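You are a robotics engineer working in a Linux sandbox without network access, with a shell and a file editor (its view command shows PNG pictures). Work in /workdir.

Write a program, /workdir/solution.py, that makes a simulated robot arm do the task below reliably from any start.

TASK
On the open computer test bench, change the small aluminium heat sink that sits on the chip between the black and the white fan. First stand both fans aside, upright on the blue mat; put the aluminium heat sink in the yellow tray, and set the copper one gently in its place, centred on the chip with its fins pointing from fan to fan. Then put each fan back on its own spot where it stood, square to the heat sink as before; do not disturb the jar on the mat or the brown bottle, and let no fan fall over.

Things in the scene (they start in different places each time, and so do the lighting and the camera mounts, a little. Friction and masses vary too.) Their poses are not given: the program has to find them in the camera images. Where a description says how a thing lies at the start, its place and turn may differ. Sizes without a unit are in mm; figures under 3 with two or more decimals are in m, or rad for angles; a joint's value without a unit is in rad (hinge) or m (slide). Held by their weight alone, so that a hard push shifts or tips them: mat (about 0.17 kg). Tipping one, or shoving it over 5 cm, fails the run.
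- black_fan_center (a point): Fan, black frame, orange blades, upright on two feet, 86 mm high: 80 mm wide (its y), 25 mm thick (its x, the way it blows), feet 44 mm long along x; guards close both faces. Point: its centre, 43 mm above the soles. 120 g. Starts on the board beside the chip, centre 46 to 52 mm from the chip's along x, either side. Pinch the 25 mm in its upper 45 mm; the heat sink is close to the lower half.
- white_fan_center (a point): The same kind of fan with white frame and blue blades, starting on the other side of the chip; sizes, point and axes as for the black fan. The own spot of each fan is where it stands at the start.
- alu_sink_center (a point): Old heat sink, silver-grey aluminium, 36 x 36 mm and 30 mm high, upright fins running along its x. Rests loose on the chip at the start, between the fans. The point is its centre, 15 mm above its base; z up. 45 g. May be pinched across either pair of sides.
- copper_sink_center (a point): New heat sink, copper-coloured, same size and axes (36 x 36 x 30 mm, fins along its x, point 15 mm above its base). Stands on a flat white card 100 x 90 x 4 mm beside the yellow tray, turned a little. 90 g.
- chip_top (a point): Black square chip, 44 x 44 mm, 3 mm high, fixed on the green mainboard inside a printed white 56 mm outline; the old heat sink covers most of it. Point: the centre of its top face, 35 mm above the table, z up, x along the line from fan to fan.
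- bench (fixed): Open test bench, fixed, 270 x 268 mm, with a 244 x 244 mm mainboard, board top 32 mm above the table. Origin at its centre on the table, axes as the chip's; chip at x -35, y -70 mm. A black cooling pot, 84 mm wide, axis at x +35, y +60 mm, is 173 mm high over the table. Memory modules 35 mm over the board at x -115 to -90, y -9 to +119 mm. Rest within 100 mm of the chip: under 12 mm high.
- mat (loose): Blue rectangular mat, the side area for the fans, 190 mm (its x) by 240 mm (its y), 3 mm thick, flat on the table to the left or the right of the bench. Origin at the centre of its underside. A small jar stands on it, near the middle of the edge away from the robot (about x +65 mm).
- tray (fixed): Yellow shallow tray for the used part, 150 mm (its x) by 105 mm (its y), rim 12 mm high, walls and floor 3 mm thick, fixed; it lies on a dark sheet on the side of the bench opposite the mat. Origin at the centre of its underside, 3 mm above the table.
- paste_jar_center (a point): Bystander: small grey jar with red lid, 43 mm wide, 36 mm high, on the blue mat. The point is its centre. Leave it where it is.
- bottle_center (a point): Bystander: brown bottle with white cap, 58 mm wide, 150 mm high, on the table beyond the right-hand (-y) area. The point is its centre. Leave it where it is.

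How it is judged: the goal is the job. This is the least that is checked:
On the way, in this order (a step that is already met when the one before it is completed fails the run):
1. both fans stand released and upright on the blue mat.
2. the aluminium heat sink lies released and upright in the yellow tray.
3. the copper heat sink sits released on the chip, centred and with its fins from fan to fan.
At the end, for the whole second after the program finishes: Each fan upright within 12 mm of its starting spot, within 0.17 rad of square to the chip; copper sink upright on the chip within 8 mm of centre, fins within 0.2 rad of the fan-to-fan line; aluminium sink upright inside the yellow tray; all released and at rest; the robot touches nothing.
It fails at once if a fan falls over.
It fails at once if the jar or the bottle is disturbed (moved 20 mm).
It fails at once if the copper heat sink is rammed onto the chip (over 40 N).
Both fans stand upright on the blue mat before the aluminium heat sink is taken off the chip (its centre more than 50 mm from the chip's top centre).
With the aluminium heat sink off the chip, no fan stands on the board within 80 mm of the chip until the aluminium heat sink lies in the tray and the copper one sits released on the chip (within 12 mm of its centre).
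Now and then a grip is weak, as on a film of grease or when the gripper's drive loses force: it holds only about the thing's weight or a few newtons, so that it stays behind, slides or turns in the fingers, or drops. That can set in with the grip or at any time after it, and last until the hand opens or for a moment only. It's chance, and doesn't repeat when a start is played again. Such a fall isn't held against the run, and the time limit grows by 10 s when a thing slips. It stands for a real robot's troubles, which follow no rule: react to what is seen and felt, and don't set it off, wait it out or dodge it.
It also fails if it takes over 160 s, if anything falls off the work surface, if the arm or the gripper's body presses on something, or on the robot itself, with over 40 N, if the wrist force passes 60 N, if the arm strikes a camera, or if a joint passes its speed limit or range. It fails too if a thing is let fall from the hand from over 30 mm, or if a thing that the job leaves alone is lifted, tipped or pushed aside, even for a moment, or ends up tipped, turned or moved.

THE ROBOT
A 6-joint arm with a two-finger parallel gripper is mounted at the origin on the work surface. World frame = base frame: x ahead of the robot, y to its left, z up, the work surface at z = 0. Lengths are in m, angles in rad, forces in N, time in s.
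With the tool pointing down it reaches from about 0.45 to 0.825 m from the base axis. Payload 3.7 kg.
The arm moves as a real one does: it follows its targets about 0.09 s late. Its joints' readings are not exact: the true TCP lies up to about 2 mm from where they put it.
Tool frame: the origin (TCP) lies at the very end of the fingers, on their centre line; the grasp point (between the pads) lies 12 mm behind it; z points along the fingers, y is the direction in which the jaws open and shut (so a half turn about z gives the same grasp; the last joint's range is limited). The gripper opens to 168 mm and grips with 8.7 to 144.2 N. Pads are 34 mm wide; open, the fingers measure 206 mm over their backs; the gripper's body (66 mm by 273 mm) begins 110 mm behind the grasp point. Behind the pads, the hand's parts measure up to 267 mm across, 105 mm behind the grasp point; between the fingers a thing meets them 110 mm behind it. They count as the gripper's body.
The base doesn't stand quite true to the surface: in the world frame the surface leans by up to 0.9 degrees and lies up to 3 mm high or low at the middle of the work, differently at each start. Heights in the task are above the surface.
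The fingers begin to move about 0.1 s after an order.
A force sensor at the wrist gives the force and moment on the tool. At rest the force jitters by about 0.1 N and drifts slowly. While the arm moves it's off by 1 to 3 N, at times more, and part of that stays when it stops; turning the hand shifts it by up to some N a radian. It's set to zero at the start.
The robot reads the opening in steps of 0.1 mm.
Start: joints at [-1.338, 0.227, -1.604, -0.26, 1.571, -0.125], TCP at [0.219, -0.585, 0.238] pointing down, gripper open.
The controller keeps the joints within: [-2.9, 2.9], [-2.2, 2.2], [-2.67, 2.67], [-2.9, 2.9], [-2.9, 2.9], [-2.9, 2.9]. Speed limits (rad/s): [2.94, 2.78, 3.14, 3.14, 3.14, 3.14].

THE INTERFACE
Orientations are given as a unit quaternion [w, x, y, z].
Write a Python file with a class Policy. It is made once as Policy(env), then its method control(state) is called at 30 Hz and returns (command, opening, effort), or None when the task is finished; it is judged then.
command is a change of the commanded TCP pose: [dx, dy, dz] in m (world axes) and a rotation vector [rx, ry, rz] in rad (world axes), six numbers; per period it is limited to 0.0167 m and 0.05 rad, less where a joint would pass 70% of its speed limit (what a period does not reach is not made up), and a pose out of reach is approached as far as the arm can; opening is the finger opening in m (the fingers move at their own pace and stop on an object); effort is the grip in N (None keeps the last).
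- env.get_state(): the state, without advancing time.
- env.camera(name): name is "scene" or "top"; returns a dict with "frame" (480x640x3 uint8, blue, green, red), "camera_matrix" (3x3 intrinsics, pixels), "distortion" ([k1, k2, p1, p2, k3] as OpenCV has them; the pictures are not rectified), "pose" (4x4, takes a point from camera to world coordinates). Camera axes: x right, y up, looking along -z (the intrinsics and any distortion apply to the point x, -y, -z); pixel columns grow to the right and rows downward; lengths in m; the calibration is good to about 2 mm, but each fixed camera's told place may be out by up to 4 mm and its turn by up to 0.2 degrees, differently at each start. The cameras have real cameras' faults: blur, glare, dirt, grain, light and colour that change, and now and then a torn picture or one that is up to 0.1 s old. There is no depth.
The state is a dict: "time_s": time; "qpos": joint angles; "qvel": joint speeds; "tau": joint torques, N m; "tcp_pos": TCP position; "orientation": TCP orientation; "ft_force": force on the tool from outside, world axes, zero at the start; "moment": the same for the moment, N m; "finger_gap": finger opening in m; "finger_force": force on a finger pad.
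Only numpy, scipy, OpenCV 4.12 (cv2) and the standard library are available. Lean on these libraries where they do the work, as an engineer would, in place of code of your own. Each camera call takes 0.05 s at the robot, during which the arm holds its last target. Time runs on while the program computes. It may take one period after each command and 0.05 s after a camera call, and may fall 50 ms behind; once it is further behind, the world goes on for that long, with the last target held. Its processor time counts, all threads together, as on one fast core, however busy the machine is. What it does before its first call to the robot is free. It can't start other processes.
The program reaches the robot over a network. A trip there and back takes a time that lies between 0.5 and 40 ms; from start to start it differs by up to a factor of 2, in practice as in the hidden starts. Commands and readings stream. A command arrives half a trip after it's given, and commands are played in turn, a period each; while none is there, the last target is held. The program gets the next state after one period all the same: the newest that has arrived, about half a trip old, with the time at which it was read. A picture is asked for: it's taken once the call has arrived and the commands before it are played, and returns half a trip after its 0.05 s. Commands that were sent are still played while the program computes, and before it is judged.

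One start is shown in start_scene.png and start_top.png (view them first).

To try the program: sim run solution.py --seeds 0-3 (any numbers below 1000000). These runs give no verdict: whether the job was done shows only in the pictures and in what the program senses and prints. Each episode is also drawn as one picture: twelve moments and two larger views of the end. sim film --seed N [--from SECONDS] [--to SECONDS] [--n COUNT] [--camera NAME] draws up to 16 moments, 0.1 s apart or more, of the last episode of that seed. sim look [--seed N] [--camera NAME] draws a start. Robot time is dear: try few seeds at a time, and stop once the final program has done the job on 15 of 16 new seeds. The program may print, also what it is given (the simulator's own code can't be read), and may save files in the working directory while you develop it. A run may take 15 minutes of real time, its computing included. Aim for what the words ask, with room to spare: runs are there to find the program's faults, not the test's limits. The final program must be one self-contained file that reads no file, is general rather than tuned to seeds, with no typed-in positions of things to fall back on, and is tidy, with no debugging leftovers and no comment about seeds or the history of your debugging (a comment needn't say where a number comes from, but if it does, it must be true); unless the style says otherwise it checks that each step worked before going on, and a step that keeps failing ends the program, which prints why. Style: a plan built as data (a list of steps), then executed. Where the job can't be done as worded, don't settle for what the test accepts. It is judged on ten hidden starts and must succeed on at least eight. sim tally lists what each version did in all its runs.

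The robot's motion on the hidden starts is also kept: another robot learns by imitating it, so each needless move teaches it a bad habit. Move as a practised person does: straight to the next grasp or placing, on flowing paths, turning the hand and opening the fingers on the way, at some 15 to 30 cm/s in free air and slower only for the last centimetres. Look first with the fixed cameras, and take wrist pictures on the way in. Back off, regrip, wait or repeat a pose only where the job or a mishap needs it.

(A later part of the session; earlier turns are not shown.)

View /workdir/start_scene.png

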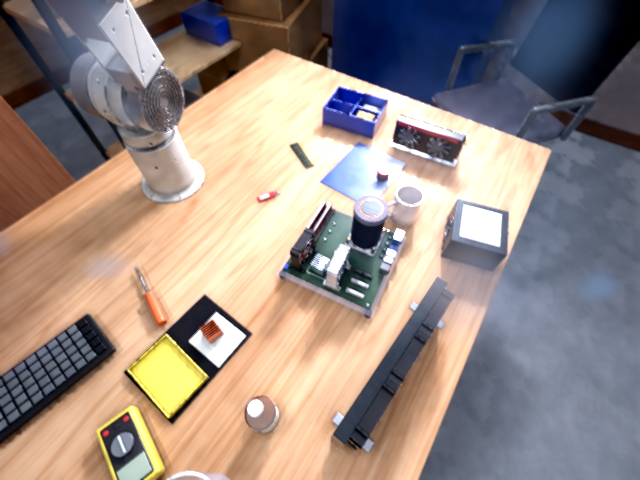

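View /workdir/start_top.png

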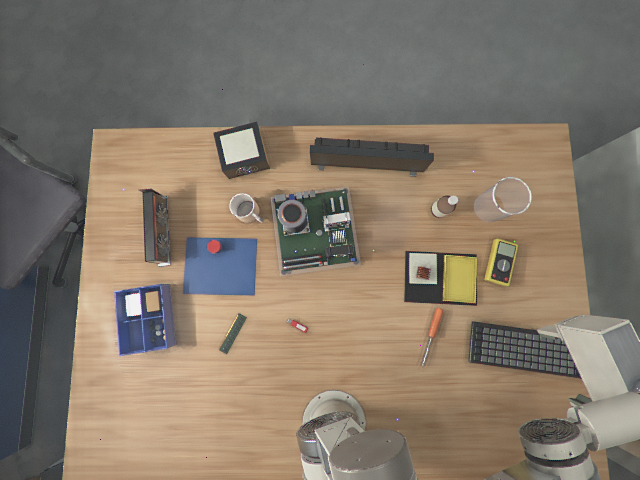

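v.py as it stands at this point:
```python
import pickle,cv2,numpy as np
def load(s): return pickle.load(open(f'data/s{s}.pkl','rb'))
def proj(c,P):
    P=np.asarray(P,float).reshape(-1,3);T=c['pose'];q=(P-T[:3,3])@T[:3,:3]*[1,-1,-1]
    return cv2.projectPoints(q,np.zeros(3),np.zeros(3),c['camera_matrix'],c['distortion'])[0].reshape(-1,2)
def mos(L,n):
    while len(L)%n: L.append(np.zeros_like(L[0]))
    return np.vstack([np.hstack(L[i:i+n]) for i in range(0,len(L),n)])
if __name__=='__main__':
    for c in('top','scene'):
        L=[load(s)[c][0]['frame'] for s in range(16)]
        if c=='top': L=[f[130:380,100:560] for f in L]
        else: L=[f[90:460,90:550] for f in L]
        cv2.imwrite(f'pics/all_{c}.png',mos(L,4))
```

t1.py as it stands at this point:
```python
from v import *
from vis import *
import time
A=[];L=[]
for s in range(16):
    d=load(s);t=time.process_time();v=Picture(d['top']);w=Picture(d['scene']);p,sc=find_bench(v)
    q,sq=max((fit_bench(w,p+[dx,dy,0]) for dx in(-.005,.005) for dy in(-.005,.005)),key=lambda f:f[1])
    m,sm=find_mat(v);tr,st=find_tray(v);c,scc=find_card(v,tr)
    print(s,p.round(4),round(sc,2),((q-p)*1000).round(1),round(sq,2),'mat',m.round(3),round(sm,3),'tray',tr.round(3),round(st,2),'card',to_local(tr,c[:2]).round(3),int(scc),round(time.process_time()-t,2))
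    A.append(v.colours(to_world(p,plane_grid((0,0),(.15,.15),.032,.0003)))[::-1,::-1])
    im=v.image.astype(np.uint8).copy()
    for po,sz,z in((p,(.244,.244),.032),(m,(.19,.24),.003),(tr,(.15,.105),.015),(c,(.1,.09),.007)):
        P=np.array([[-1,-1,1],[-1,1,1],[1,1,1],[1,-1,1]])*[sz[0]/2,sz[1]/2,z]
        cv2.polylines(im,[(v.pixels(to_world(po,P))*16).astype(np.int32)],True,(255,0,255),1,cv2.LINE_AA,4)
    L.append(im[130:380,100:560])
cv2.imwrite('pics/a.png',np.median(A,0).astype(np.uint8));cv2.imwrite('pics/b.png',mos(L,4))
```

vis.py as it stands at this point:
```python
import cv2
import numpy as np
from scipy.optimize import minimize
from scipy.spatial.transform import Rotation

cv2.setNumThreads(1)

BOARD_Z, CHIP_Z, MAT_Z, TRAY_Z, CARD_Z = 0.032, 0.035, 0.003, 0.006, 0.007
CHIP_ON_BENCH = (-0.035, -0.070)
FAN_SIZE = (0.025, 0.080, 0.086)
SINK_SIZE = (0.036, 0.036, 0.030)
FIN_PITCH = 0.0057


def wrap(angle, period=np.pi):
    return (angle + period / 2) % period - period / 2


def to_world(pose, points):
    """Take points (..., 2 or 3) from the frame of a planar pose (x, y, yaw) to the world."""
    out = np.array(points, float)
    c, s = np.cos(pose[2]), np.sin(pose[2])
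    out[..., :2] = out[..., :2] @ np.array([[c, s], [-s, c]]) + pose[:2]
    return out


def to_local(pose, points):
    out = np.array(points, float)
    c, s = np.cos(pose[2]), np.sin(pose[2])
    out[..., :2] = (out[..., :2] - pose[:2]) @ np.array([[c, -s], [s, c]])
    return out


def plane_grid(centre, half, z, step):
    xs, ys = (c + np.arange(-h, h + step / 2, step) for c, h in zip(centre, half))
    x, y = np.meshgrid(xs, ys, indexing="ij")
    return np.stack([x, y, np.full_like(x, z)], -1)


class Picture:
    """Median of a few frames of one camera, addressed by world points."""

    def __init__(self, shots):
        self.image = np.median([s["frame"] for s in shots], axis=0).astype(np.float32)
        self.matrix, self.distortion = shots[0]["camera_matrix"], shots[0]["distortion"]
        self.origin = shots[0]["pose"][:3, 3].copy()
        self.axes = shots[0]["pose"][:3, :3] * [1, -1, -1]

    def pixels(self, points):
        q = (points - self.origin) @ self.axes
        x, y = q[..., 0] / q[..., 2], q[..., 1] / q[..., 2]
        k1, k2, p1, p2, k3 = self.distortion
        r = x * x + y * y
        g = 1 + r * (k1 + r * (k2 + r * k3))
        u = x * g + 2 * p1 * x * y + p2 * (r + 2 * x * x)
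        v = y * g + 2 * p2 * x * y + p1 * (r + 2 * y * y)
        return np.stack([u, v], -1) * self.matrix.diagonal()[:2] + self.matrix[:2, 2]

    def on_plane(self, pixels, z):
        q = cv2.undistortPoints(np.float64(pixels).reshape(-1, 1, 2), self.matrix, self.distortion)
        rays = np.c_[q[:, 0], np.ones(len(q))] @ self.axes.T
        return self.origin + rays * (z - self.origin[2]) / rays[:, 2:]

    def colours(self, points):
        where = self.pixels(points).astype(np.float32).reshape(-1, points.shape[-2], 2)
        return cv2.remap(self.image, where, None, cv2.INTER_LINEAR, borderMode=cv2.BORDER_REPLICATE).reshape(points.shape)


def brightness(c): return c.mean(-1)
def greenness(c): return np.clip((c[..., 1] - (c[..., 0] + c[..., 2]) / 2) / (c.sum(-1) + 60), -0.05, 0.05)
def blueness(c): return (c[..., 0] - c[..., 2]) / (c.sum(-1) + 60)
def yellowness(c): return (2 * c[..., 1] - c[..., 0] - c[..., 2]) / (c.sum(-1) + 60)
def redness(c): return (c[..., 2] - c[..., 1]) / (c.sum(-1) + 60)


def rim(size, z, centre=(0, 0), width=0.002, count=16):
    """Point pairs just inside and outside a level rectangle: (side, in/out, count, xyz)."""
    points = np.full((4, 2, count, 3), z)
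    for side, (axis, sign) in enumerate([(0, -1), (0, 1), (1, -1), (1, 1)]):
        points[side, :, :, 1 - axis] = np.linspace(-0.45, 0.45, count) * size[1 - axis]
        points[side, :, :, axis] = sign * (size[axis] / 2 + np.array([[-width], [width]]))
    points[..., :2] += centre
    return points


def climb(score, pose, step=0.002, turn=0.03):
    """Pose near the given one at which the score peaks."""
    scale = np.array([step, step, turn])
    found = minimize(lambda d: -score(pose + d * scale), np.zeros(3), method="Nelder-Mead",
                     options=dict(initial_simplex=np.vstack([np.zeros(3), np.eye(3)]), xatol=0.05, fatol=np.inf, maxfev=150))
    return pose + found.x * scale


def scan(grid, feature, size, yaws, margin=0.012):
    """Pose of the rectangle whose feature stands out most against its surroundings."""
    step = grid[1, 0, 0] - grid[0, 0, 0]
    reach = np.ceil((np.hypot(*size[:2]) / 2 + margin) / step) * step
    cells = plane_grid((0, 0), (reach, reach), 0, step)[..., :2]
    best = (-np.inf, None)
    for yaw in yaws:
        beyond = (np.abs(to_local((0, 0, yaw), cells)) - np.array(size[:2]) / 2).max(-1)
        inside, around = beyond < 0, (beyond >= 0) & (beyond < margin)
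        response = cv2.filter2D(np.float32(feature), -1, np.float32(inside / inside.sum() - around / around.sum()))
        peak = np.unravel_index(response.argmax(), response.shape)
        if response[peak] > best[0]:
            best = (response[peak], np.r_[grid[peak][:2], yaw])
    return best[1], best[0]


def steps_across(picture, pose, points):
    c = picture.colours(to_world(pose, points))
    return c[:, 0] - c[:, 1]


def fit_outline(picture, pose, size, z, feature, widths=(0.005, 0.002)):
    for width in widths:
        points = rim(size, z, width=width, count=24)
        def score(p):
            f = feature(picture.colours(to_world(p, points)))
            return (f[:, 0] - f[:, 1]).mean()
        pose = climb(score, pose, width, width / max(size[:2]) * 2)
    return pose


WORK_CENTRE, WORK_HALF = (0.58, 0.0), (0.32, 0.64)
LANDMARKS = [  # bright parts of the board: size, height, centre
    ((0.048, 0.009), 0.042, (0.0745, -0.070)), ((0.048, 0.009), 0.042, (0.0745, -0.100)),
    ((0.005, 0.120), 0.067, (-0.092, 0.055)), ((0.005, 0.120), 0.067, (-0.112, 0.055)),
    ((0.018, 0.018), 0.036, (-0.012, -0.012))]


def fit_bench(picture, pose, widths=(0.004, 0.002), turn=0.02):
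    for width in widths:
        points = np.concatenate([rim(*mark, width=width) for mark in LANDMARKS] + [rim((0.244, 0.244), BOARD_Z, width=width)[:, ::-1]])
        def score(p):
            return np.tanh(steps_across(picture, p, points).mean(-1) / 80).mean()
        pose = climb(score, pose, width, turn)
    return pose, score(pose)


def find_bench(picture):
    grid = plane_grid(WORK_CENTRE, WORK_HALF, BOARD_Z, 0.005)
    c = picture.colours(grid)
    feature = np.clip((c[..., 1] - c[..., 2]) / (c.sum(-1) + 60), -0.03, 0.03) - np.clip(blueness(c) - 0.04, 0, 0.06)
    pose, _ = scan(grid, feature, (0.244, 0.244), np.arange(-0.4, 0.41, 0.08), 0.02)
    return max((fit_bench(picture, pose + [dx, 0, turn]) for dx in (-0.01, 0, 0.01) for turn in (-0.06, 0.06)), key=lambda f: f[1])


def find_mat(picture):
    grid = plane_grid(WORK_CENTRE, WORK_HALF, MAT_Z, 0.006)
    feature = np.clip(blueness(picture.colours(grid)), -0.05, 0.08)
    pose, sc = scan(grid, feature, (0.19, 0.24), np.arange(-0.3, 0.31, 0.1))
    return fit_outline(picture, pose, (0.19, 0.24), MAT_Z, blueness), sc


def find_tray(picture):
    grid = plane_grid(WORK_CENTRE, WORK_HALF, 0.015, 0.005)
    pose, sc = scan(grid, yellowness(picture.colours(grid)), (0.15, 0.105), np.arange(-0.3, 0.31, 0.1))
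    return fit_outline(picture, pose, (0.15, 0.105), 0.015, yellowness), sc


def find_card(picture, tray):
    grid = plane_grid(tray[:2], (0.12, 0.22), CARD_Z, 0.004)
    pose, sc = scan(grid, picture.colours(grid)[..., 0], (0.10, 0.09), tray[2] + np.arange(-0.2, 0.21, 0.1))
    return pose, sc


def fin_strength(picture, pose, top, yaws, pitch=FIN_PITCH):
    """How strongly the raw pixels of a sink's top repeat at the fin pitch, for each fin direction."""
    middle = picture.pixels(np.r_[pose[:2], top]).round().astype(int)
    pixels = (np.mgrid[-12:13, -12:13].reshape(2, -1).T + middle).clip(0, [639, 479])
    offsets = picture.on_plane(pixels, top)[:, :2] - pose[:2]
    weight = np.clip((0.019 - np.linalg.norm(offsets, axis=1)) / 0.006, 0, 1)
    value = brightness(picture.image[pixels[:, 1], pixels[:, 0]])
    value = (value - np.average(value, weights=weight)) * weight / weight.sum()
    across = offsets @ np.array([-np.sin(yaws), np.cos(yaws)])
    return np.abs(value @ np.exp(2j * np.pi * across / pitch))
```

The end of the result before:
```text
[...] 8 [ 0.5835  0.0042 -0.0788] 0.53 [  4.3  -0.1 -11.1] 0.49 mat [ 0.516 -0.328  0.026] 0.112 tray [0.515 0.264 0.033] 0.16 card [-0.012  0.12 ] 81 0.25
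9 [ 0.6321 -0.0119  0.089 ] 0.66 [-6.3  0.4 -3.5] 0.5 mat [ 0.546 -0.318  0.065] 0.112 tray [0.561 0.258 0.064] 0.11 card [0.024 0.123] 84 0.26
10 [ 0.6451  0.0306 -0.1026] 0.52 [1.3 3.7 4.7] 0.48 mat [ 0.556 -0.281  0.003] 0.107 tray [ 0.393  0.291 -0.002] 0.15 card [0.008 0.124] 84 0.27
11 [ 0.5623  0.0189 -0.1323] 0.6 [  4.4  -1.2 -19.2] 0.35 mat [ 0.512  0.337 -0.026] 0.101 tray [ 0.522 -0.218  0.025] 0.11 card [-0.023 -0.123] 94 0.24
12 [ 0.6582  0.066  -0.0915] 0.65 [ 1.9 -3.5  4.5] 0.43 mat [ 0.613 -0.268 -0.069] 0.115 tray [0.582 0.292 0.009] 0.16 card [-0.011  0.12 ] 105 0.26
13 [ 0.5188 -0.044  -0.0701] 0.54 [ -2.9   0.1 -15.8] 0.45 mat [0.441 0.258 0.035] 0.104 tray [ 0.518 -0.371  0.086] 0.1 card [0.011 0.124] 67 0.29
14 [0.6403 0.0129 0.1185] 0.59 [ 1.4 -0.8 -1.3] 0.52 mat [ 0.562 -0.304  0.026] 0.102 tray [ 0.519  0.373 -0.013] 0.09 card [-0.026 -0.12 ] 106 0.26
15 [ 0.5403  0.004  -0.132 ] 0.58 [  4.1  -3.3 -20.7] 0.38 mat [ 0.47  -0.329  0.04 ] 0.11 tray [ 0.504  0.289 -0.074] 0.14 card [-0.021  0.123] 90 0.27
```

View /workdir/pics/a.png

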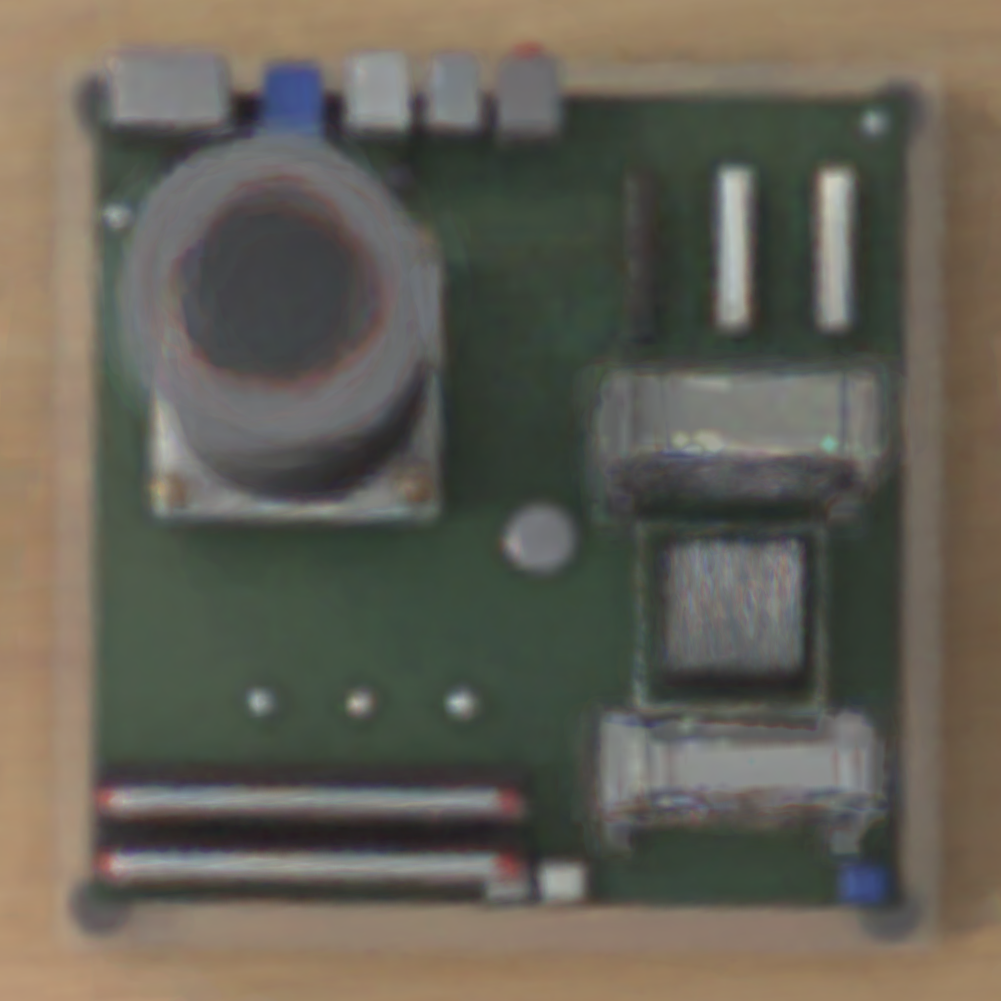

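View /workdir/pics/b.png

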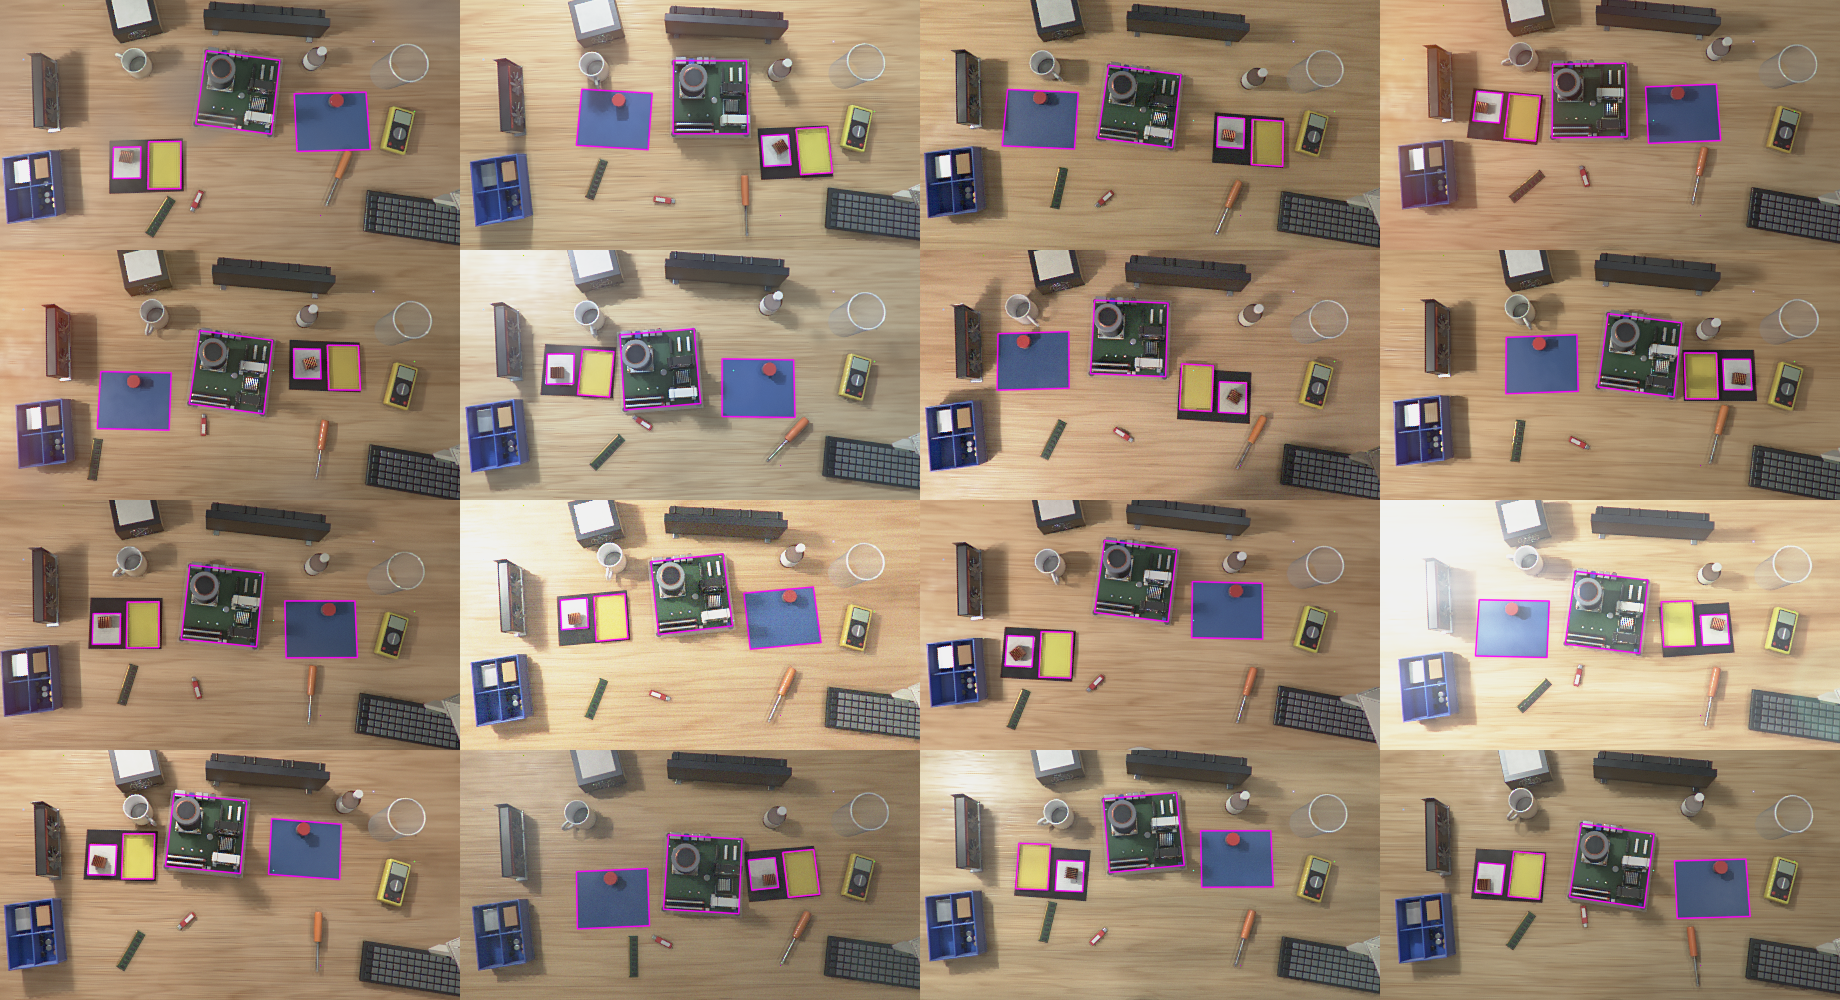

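```bash
cd /workdir; sed -i 's/(-0.092, 0.055)/(-0.0912, 0.054)/; s/(-0.112, 0.055)/(-0.1112, 0.054)/; s/(0.0745, -0.070)/(0.074, -0.0697)/; s/(0.0745, -0.100)/(0.074, -0.0997)/' vis.py
cat >> vis.py <<'E'


def pose_grid(pose, half, step, turns):
    cells = plane_grid((0, 0), half, 0, step).reshape(-1, 3)
    return np.concatenate([to_world(pose, cells) + [0, 0, pose[2] + t] for t in turns])


def at_poses(poses, points):
    """The same points placed at each of many poses."""
    x, y, yaw = (np.reshape(v, (-1,) + (1,) * (points.ndim - 1)) for v in np.atleast_2d(poses).T)
    c, s = np.cos(yaw), np.sin(yaw)
    px, py, pz = np.moveaxis(points, -1, 0)
    return np.stack([x + c * px - s * py, y + s * px + c * py, pz + 0 * x], -1)


def fan_score(picture, poses, top, width):
    points = np.concatenate([rim(FAN_SIZE[:2], top, width=width, count=10)])
    c = picture.colours(at_poses(poses, points).reshape(-1, 80, 3)).reshape(-1, 4, 2, 10, 3)
    grey = c.mean(-1, keepdims=True)
    c = grey + 4 * (c - grey)
    steps = np.linalg.norm((c[:, :, 0] - c[:, :, 1]).mean(2), axis=-1)
    inside = c[:, :, 0].mean(2)
    spread = np.linalg.norm(inside - inside.mean(1, keepdims=True), axis=-1).mean(1)
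    return np.sqrt(steps).mean(1) - 0.5 * np.sqrt(spread)


def fit_fan(picture, guess, floor, half=(0.006, 0.006), turns=(-0.06, 0, 0.06)):
    top = floor + FAN_SIZE[2]
    poses = pose_grid(guess, half, 0.002, turns)
    pose = poses[fan_score(picture, poses, top, 0.003).argmax()]
    pose = climb(lambda p: fan_score(picture, p, top, 0.002)[0], pose, 0.001, 0.02)
    return pose, fan_score(picture, pose, top, 0.002)[0]


def sink_contrast(picture, pose, floor, feature, width):
    """Step of a colour feature across the silhouette of an upright sink."""
    top = floor + SINK_SIZE[2]
    corners = to_world(pose, np.array([[-1, -1], [1, -1], [1, 1], [-1, 1]]) * SINK_SIZE[0] / 2)
    eye = picture.origin
    feet = eye[:2] + (corners - eye[:2]) * (eye[2] - top) / (eye[2] - floor)
    hull = cv2.convexHull(np.float32(np.vstack([corners, feet])))[:, 0]
    sides = np.roll(hull, -1, 0) - hull
    lengths = np.linalg.norm(sides, axis=1) + 1e-9
    outward = sides[:, ::-1] * [1, -1] / lengths[:, None]
    along = hull[:, None] + sides[:, None] * np.linspace(0.05, 0.95, 12)[:, None]
    points = np.stack([along - width * outward[:, None], along + width * outward[:, None]])
    f = feature(picture.colours(np.concatenate([points, np.full_like(points[..., :1], top)], -1)))
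    return np.average((f[0] - f[1]).mean(-1), weights=lengths)


def copper_tone(c): return (c[..., 2] - c[..., 0]) / (c.sum(-1) + 60)


def fit_sink(picture, guess, floor, feature, yaws):
    fits = [climb(lambda p: sink_contrast(picture, p, floor, feature, 0.004), np.r_[guess[:2], yaw], 0.003, 0.15) for yaw in yaws]
    pose = max(fits, key=lambda p: sink_contrast(picture, p, floor, feature, 0.004))
    pose = climb(lambda p: sink_contrast(picture, p, floor, feature, 0.003), pose, 0.001, 0.05)
    return pose, sink_contrast(picture, pose, floor, feature, 0.003)
E
cat > t2.py <<'E'
from v import *
from vis import *
import time
A=[];L=[];PS=[]
def box(im,v,o,po,sz,z,k):
    P=np.array([[-1,-1,1],[-1,1,1],[1,1,1],[1,-1,1]])*[sz[0]/2,sz[1]/2,z]
    cv2.polylines(im,[(((v.pixels(to_world(po,P))-o+.5)*k-.5)*16).astype(np.int32)],True,(255,0,255),1,cv2.LINE_AA,4)
def crop(v,P,h,k):
    o=v.pixels(P).round().astype(int)-h
    return cv2.resize(v.image[o[1]:o[1]+2*h,o[0]:o[0]+2*h],None,fx=k,fy=k,interpolation=cv2.INTER_CUBIC).clip(0,255).astype(np.uint8),o
for s in range(16):
    d=load(s);v=Picture(d['top']);w=Picture(d['scene']);p,sc=find_bench(v);tr,st=find_tray(v);c,scc=find_card(v,tr)
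    t=time.process_time()
    chip=np.r_[to_world(p,CHIP_ON_BENCH),p[2]];im,o=crop(v,np.r_[chip[:2],.1],30,4);out=[]
    for sg in(-1,1):
        f,sc=fit_fan(v,np.r_[to_world(chip,(sg*.049,0)),chip[2]],BOARD_Z);box(im,v,o,f,FAN_SIZE,.118,4)
        out+=[(to_local(chip,f[:2])*1000).round(1),round(f[2]-chip[2],3),round(sc,1)]
    a,sa=fit_sink(v,chip,CHIP_Z,brightness,[chip[2]]);box(im,v,o,a,SINK_SIZE,.065,4)
    L.append(im)
    g=plane_grid(c[:2],(.06,.06),.03,.002);col=v.colours(g);inside=(abs(to_local(c,g)[...,:2])<[.05,.045]).all(-1)
    cu,_=scan(g,copper_tone(col)*inside,(.034,.034),[0],.006)
    cu,sc=fit_sink(v,cu,CARD_Z,copper_tone,[0,.5,-.5]);im,o=crop(v,np.r_[cu[:2],.03],15,8);box(im,v,o,cu,SINK_SIZE,.037,8);L.append(im)
    cw,_=fit_sink(w,cu,CARD_Z,copper_tone,[cu[2]])
    print(s,*out,'alu',(to_local(chip,a[:2])*1000).round(1),round(a[2]-chip[2],2),int(sa),'cu',round(cu[2],2),round(sc,2),((cw-cu)*1000).round(),round(time.process_time()-t,2))
    ys=np.linspace(-np.pi/2,np.pi/2,91)[:-1];r=[]
    for vv,cc in((v,cu),(w,cw)):
        r.append(np.array([fin_strength(vv,cc,.037,ys,pt) for pt in np.linspace(.004,.008,90)]))
        k=np.unravel_index(r[-1].argmax(),r[-1].shape)
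        print('     peak',round(np.linspace(4,8,90)[k[0]],2),ys[k[1]].round(2),r[-1].max().round(1),[fin_strength(vv,cc,.037,cu[2]+q+np.linspace(-.1,.1,9)).max().round(1) for q in(0,np.pi/2)])
cv2.imwrite('pics/b.png',mos(L,8))
E
python3 t2.py
```

View /workdir/pics/b.png

```text
0 [-46.6  -3.4] -0.02 8.7 [51.8 -0.1] -0.029 4.7 alu [2.8 2.2] -0.11 52 cu -0.13 0.07 [ -9.   4. -81.] 0.08
     peak 5.62 -0.21 7.0 [np.float64(6.9), np.float64(0.4)]
     peak 5.03 0.42 10.1 [np.float64(5.7), np.float64(1.7)]
1 [-45.9  -0.9] -0.022 9.0 [50.8 -3.2] -0.056 5.1 alu [3.5 2.5] -0.04 48 cu 0.54 0.11 [  6.  -8. -45.] 0.08
     peak 5.44 -0.59 5.7 [np.float64(5.6), np.float64(0.7)]
     peak 8.0 0.49 1.0 [np.float64(0.5), np.float64(0.1)]
2 [-49.4   6.4] -0.023 8.9 [52.1 -1. ] -0.018 4.1 alu [-1.3  2.4] -0.06 66 cu 1.35 0.14 [ -5.   1. -19.] 0.07
     peak 5.62 -0.17 20.0 [np.float64(0.7), np.float64(19.8)]
     peak 5.62 -0.24 7.1 [np.float64(0.5), np.float64(7.0)]
3 [-49.1   1.5] -0.041 3.8 [47.   1.4] -0.017 8.6 alu [ 1.  -3.4] -0.01 75 cu -0.17 0.11 [ -1.   1. 211.] 0.08
     peak 5.71 -0.14 11.3 [np.float64(11.3), np.float64(1.0)]
     peak 4.54 0.63 5.8 [np.float64(2.6), np.float64(1.4)]
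4 [-46.5  -3.6] -0.071 4.2 [52.7  3.2] 0.011 9.1 alu [2.  0.9] 0.01 84 cu 0.34 0.13 [ -0.   2. -46.] 0.07
     peak 5.66 0.28 16.9 [np.float64(16.9), np.float64(2.6)]
     peak 5.71 0.28 3.5 [np.float64(3.5), np.float64(0.3)]
5 [-49.3   2.8] -0.034 12.2 [45.2  1.5] -0.026 4.2 alu [ 1.8 -0.9] 0.04 42 cu 0.01 0.12 [ -5.   5. 242.] 0.07
     peak 7.6 0.03 5.0 [np.float64(5.0), np.float64(0.8)]
     peak 4.4 0.52 9.8 [np.float64(4.1), np.float64(0.9)]
6 [-50.8   6.6] -0.01 10.6 [48.4 -7.3] -0.002 5.3 alu [ 3.3 -2.4] -0.01 43 cu -0.57 0.09 [ 1.  3. 82.] 0.08
     peak 5.62 1.01 5.9 [np.float64(0.4), np.float64(5.8)]
     peak 5.62 1.05 6.1 [np.float64(0.3), np.float64(6.0)]
7 [-50.9   2.2] 0.006 4.9 [46.2  2.1] 0.018 9.3 alu [ 3.4 -2.4] 0.02 75 cu 0.02 0.12 [   1.    1. -172.] 0.07
     peak 7.28 0.14 11.2 [np.float64(8.6), np.float64(2.6)]
     peak 5.62 -0.17 11.4 [np.float64(9.3), np.float64(0.3)]
8 [-47.9  -0.9] 0.042 4.7 [48.2  1.2] -0.012 9.2 alu [-0.1  3. ] -0.03 74 cu 0.07 0.16 [  5.   0. 225.] 0.08
     peak 5.62 0.07 10.8 [np.float64(10.7), np.float64(1.7)]
     peak 4.63 0.42 11.1 [np.float64(5.0), np.float64(1.1)]
9 [-50.5   5.3] 0.021 9.4 [49.6  2.7] 0.011 5.2 alu [-2.4 -1.1] -0.12 92 cu 0.01 0.11 [ -8.   7. 290.] 0.08
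     peak 5.66 0.1 10.6 [np.float64(10.7), np.float64(1.0)]
     peak 4.99 0.17 7.2 [np.float64(3.4), np.float64(1.4)]
10 [-46.9   2. ] 0.007 4.3 [47.6  2.9] 0.014 10.8 alu [-0.7  1.9] 0.0 55 cu -0.88 0.12 [  -2.    7. -181.] 0.07
     peak 5.66 0.7 5.9 [np.float64(0.7), np.float64(5.9)]
     peak 5.57 0.66 6.9 [np.float64(0.4), np.float64(6.8)]
11 [-47.9   2. ] -0.011 4.6 [50.   0.6] 0.003 8.9 alu [3.  1.4] 0.03 79 cu -0.26 0.08 [ 1. -1. 20.] 0.08
     peak 7.15 0.28 19.2 [np.float64(19.1), np.float64(1.5)]
     peak 5.62 -0.31 10.3 [np.float64(10.2), np.float64(0.5)]
12 [-51.6   2.3] -0.04 11.5 [48.3  2.4] -0.045 4.6 alu [3.3 3.4] 0.04 61 cu -0.31 0.13 [  4.  -6. 223.] 0.07
     peak 6.61 0.42 7.1 [np.float64(7.0), np.float64(0.7)]
     peak 4.0 0.59 5.4 [np.float64(2.6), np.float64(1.8)]
13 [-50.6   0.1] -0.014 8.1 [51.5 -3.9] -0.054 4.1 alu [3.  1.6] 0.04 56 cu 0.12 0.1 [  4.  -0. -83.] 0.07
     peak 7.42 -0.21 7.1 [np.float64(7.1), np.float64(0.8)]
     peak 5.71 0.07 3.7 [np.float64(3.7), np.float64(0.9)]
14 [-46.1   3.6] -0.033 4.3 [47.4  1.7] -0.01 10.7 alu [0.4 1.3] -0.06 59 cu -0.18 0.08 [ 4.  3. 52.] 0.08
     peak 5.71 1.43 9.7 [np.float64(1.6), np.float64(9.7)]
     peak 4.63 0.66 12.2 [np.float64(7.9), np.float64(10.3)]
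15 [-51.2  -3. ] -0.004 4.5 [48.6 -0.9] 0.027 10.2 alu [-0.2  2.6] 0.1 49 cu 0.06 0.14 [ -2.  -2. 108.] 0.07
     peak 6.61 0.07 7.6 [np.float64(2.7), np.float64(0.8)]
     peak 4.63 0.49 7.2 [np.float64(1.5), np.float64(0.2)]
```

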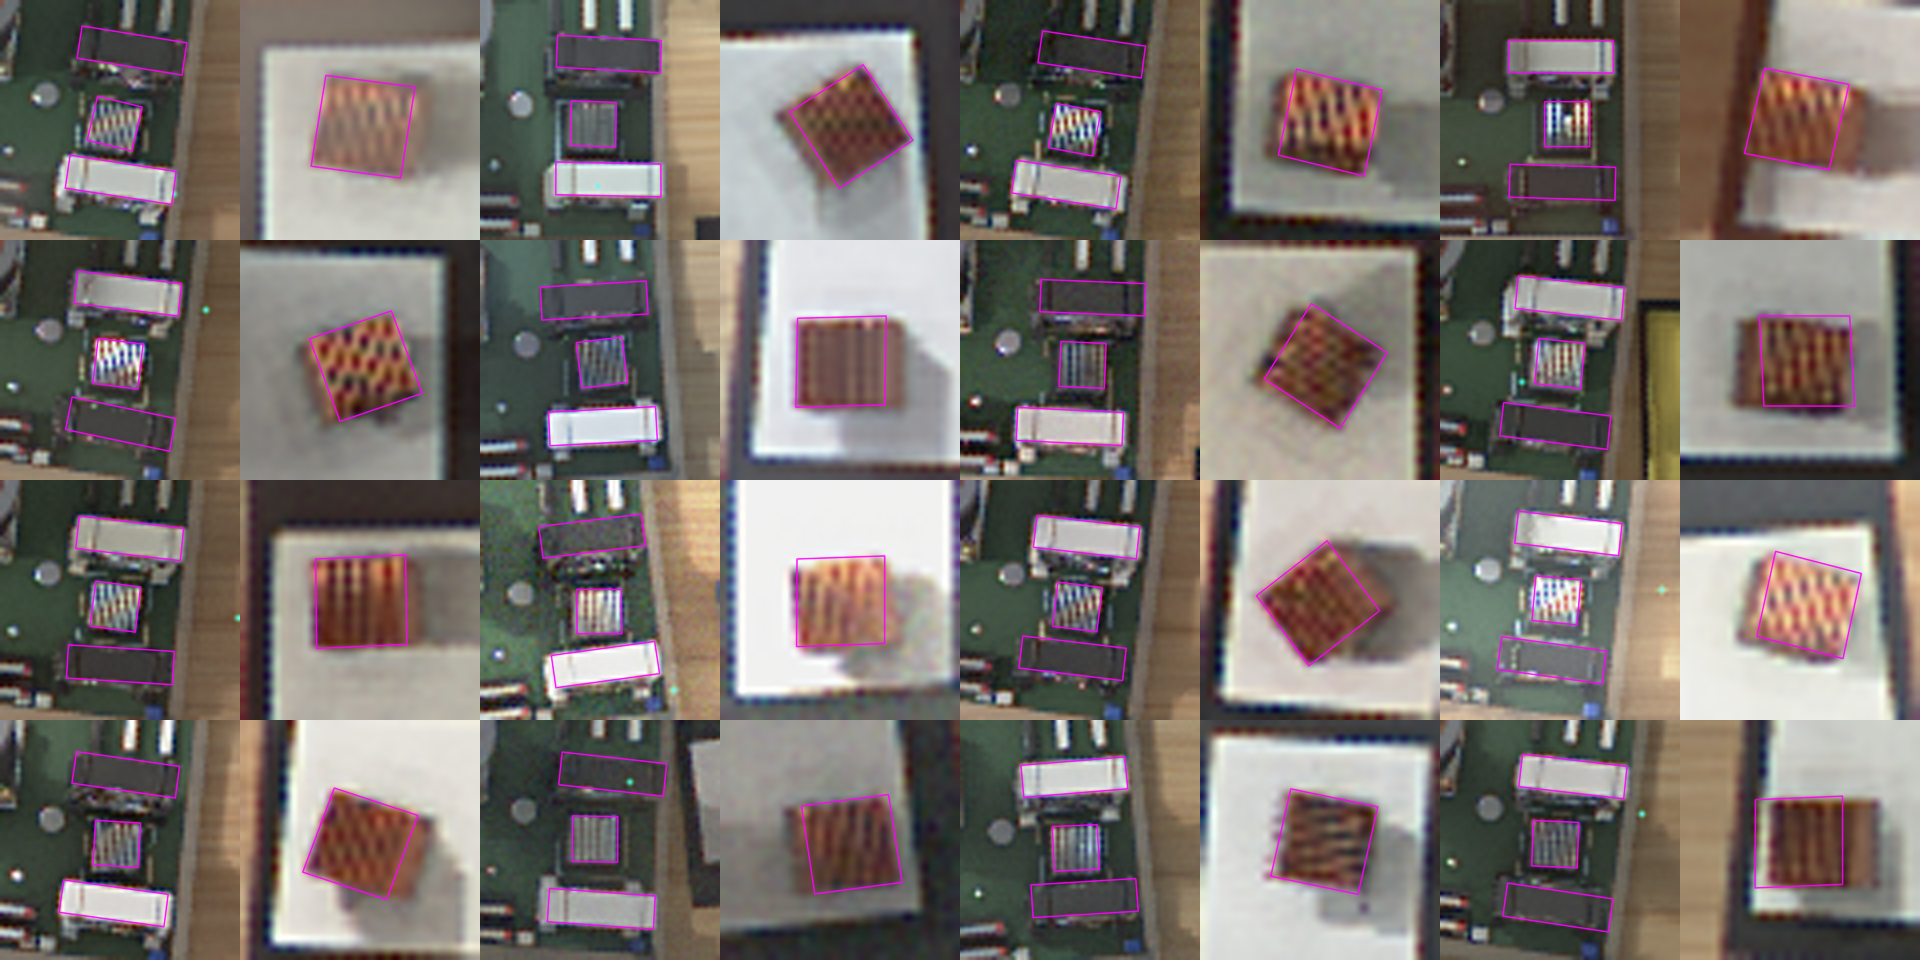

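```bash
cd /workdir; sed -i 's/FIN_PITCH = 0.0057/FIN_PITCH = 0.00565/' vis.py
cat > mot0.py <<'E'

import pickle
DT = 1 / 30

def tool_rotation(heading):
    c, s = np.cos(heading), np.sin(heading)
    return Rotation.from_matrix([[-s, c, 0], [c, s, 0], [0, 0, -1]])

def timed_path(corners, blend=0.04, speed=0.28, accel=0.9, end_speed=0.0):
    corners = np.array(corners, float)
    points = [corners[:1]]
    t = np.linspace(0, 1, 12)[:, None]
    for a, b, c in zip(corners, corners[1:], corners[2:]):
        before, after = (b + (p - b) * min(0.5, blend / (np.linalg.norm(p - b) + 1e-9)) for p in (a, c))
        points.append((1 - t) ** 2 * before + 2 * t * (1 - t) * b + t ** 2 * after)
    points = np.vstack(points + [corners[-1:]])
    run = np.r_[0, np.cumsum(np.linalg.norm(np.diff(points, axis=0), axis=1))]
    s = np.linspace(0, run[-1], 200); ds = s[1]
    v = np.minimum(speed, np.minimum(np.sqrt(2 * accel * s), np.sqrt(end_speed ** 2 + 2 * accel * (s[-1] - s))))
    time = np.r_[0, np.cumsum(2 * ds / (v[1:] + v[:-1]))]
    at = np.interp(np.linspace(0, time[-1], int(time[-1] / DT) + 2)[1:], time, s)
    return np.stack([np.interp(at, run, p) for p in points.T], 1)

class Policy:
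    def __init__(s, env):
        s.env=env; s.gen=s.run(); s.log=[]; s.pics=[]; s.tag=''
    def control(s, st):
        s.st=st
        try: c=next(s.gen)
        except StopIteration:
            pickle.dump((s.log,s.pics),open('/workdir/data/run.pkl','wb')); return None
        s.log.append((st,s.pos.copy(),s.open,s.tag)); return c
    def cmd(s,p,h=None):
        h=s.h if h is None else h
        R=tool_rotation(h); d=np.r_[p-s.pos,(R*s.R.inv()).as_rotvec()]; s.pos=np.array(p);s.R=R;s.h=h
        return d,s.open,s.eff
    def snap(s,tag):
        s.pics.append((tag,s.st,s.env.camera('top'),s.env.camera('scene')))
    def go(s,pts,h,**k):
        P=timed_path([s.pos]+pts,**k);h0=s.h
        for i,p in enumerate(P):
            u=np.clip((i/len(P)-.15)/.65,0,1);yield s.cmd(p,h0+(h-h0)*u*u*(3-2*u))
    def wait(s,t):
        for _ in range(int(t/DT)): yield s.cmd(s.pos)
    def pick(s,p,z,w,via,H):
        s.open=w+.028; s.tag='go'
        yield from s.go([np.r_[s.pos[:2],H]]+via+[np.r_[p[:2],H],np.r_[p[:2],z]],p[2]); yield from s.wait(.2)
        s.open=0;s.tag='close'; yield from s.wait(1.); s.snap('pick')
    def put(s,p,z,w,via,H):
        s.tag='carry'
        yield from s.go([np.r_[s.pos[:2],H]]+via+[np.r_[p[:2],H],np.r_[p[:2],z+.016]],p[2],end_speed=.02)
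        s.tag='touch';F=[]
        for i in range(60):
            F.append(s.st['ft_force'][2])
            if i>8 and F[-1]-np.median(F[5:-2])>3:break
            yield s.cmd(s.pos-[0,0,.02*DT])
        print('touch',s.st['tcp_pos'][2]-z)
        s.tag='hold';yield from s.wait(.4)
        s.open=w+.028;s.tag='open';yield from s.wait(.7);s.snap('put')
    def run(s):
        s.pos=s.st['tcp_pos'].copy();s.R=Rotation.from_quat(s.st['orientation'],scalar_first=True);m=s.R.as_matrix();s.h=np.arctan2(m[1,1],m[0,1])
        s.open=.168;s.eff=20
        v=Picture([s.env.camera('top') for _ in range(3)]);s.snap('start')
        p,_=find_bench(v);mat,_=find_mat(v);tr,_=find_tray(v);chip=np.r_[to_world(p,CHIP_ON_BENCH),p[2]]
        fans=[fit_fan(v,np.r_[to_world(chip,(sg*.049,0)),chip[2]],BOARD_Z)[0] for sg in(-1,1)]
        alu,_=fit_sink(v,chip,CHIP_Z,brightness,[chip[2]])
        fix=lambda q:np.r_[q[:2],s.h+wrap(q[2]-s.h)]
        spots=[np.r_[to_world(mat,(-.02,y)),mat[2]] for y in(-.055,.055)]
        print(fans,spots,tr)
        for f,sp in zip(fans,spots):
            yield from s.pick(fix(f),.118-.036,.025,[],.21)
            yield from s.put(fix(sp),.089-.036,.025,[],.15)
        yield from s.pick(fix(np.r_[alu[:2],chip[2]]),.044,.036,[],.19)
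        yield from s.put(fix(tr),.015,.036,[],.19)
        s.tag='go';yield from s.go([np.r_[s.pos[:2],.2],np.array([.55,-.2,.2])],s.h-.87+0*1);yield from s.wait(.3);s.snap('side')
        s.open=.025;yield from s.wait(.8);s.snap('side')
E
cat vis.py mot0.py > dev.py; sim run dev.py --seeds 8
```

```text
seed 8: ran (29.57 s, 0.12 s of it while the program computed)
  peaks (forces smoothed over 0.04 s; joint_speed as a share of its limit): {'wrist_N': 35.08, 'joint_speed': 0.33}
  printed:
    [array([ 0.49538132, -0.0595712 , -0.01932931]), array([ 0.59080818, -0.06518495, -0.0923367 ])] [array([ 0.49726841, -0.38366352,  0.02371943]), array([ 0.49465952, -0.27369446,  0.02371943])] [0.51486407 0.2638783  0.031125  ]
    touch 0.002400693484686321
    touch 0.0031144082635549825
    touch 0.0020448307533511394
seed 8 drawn, picture: /workdir/pics/film_17_8.png
1 run
```

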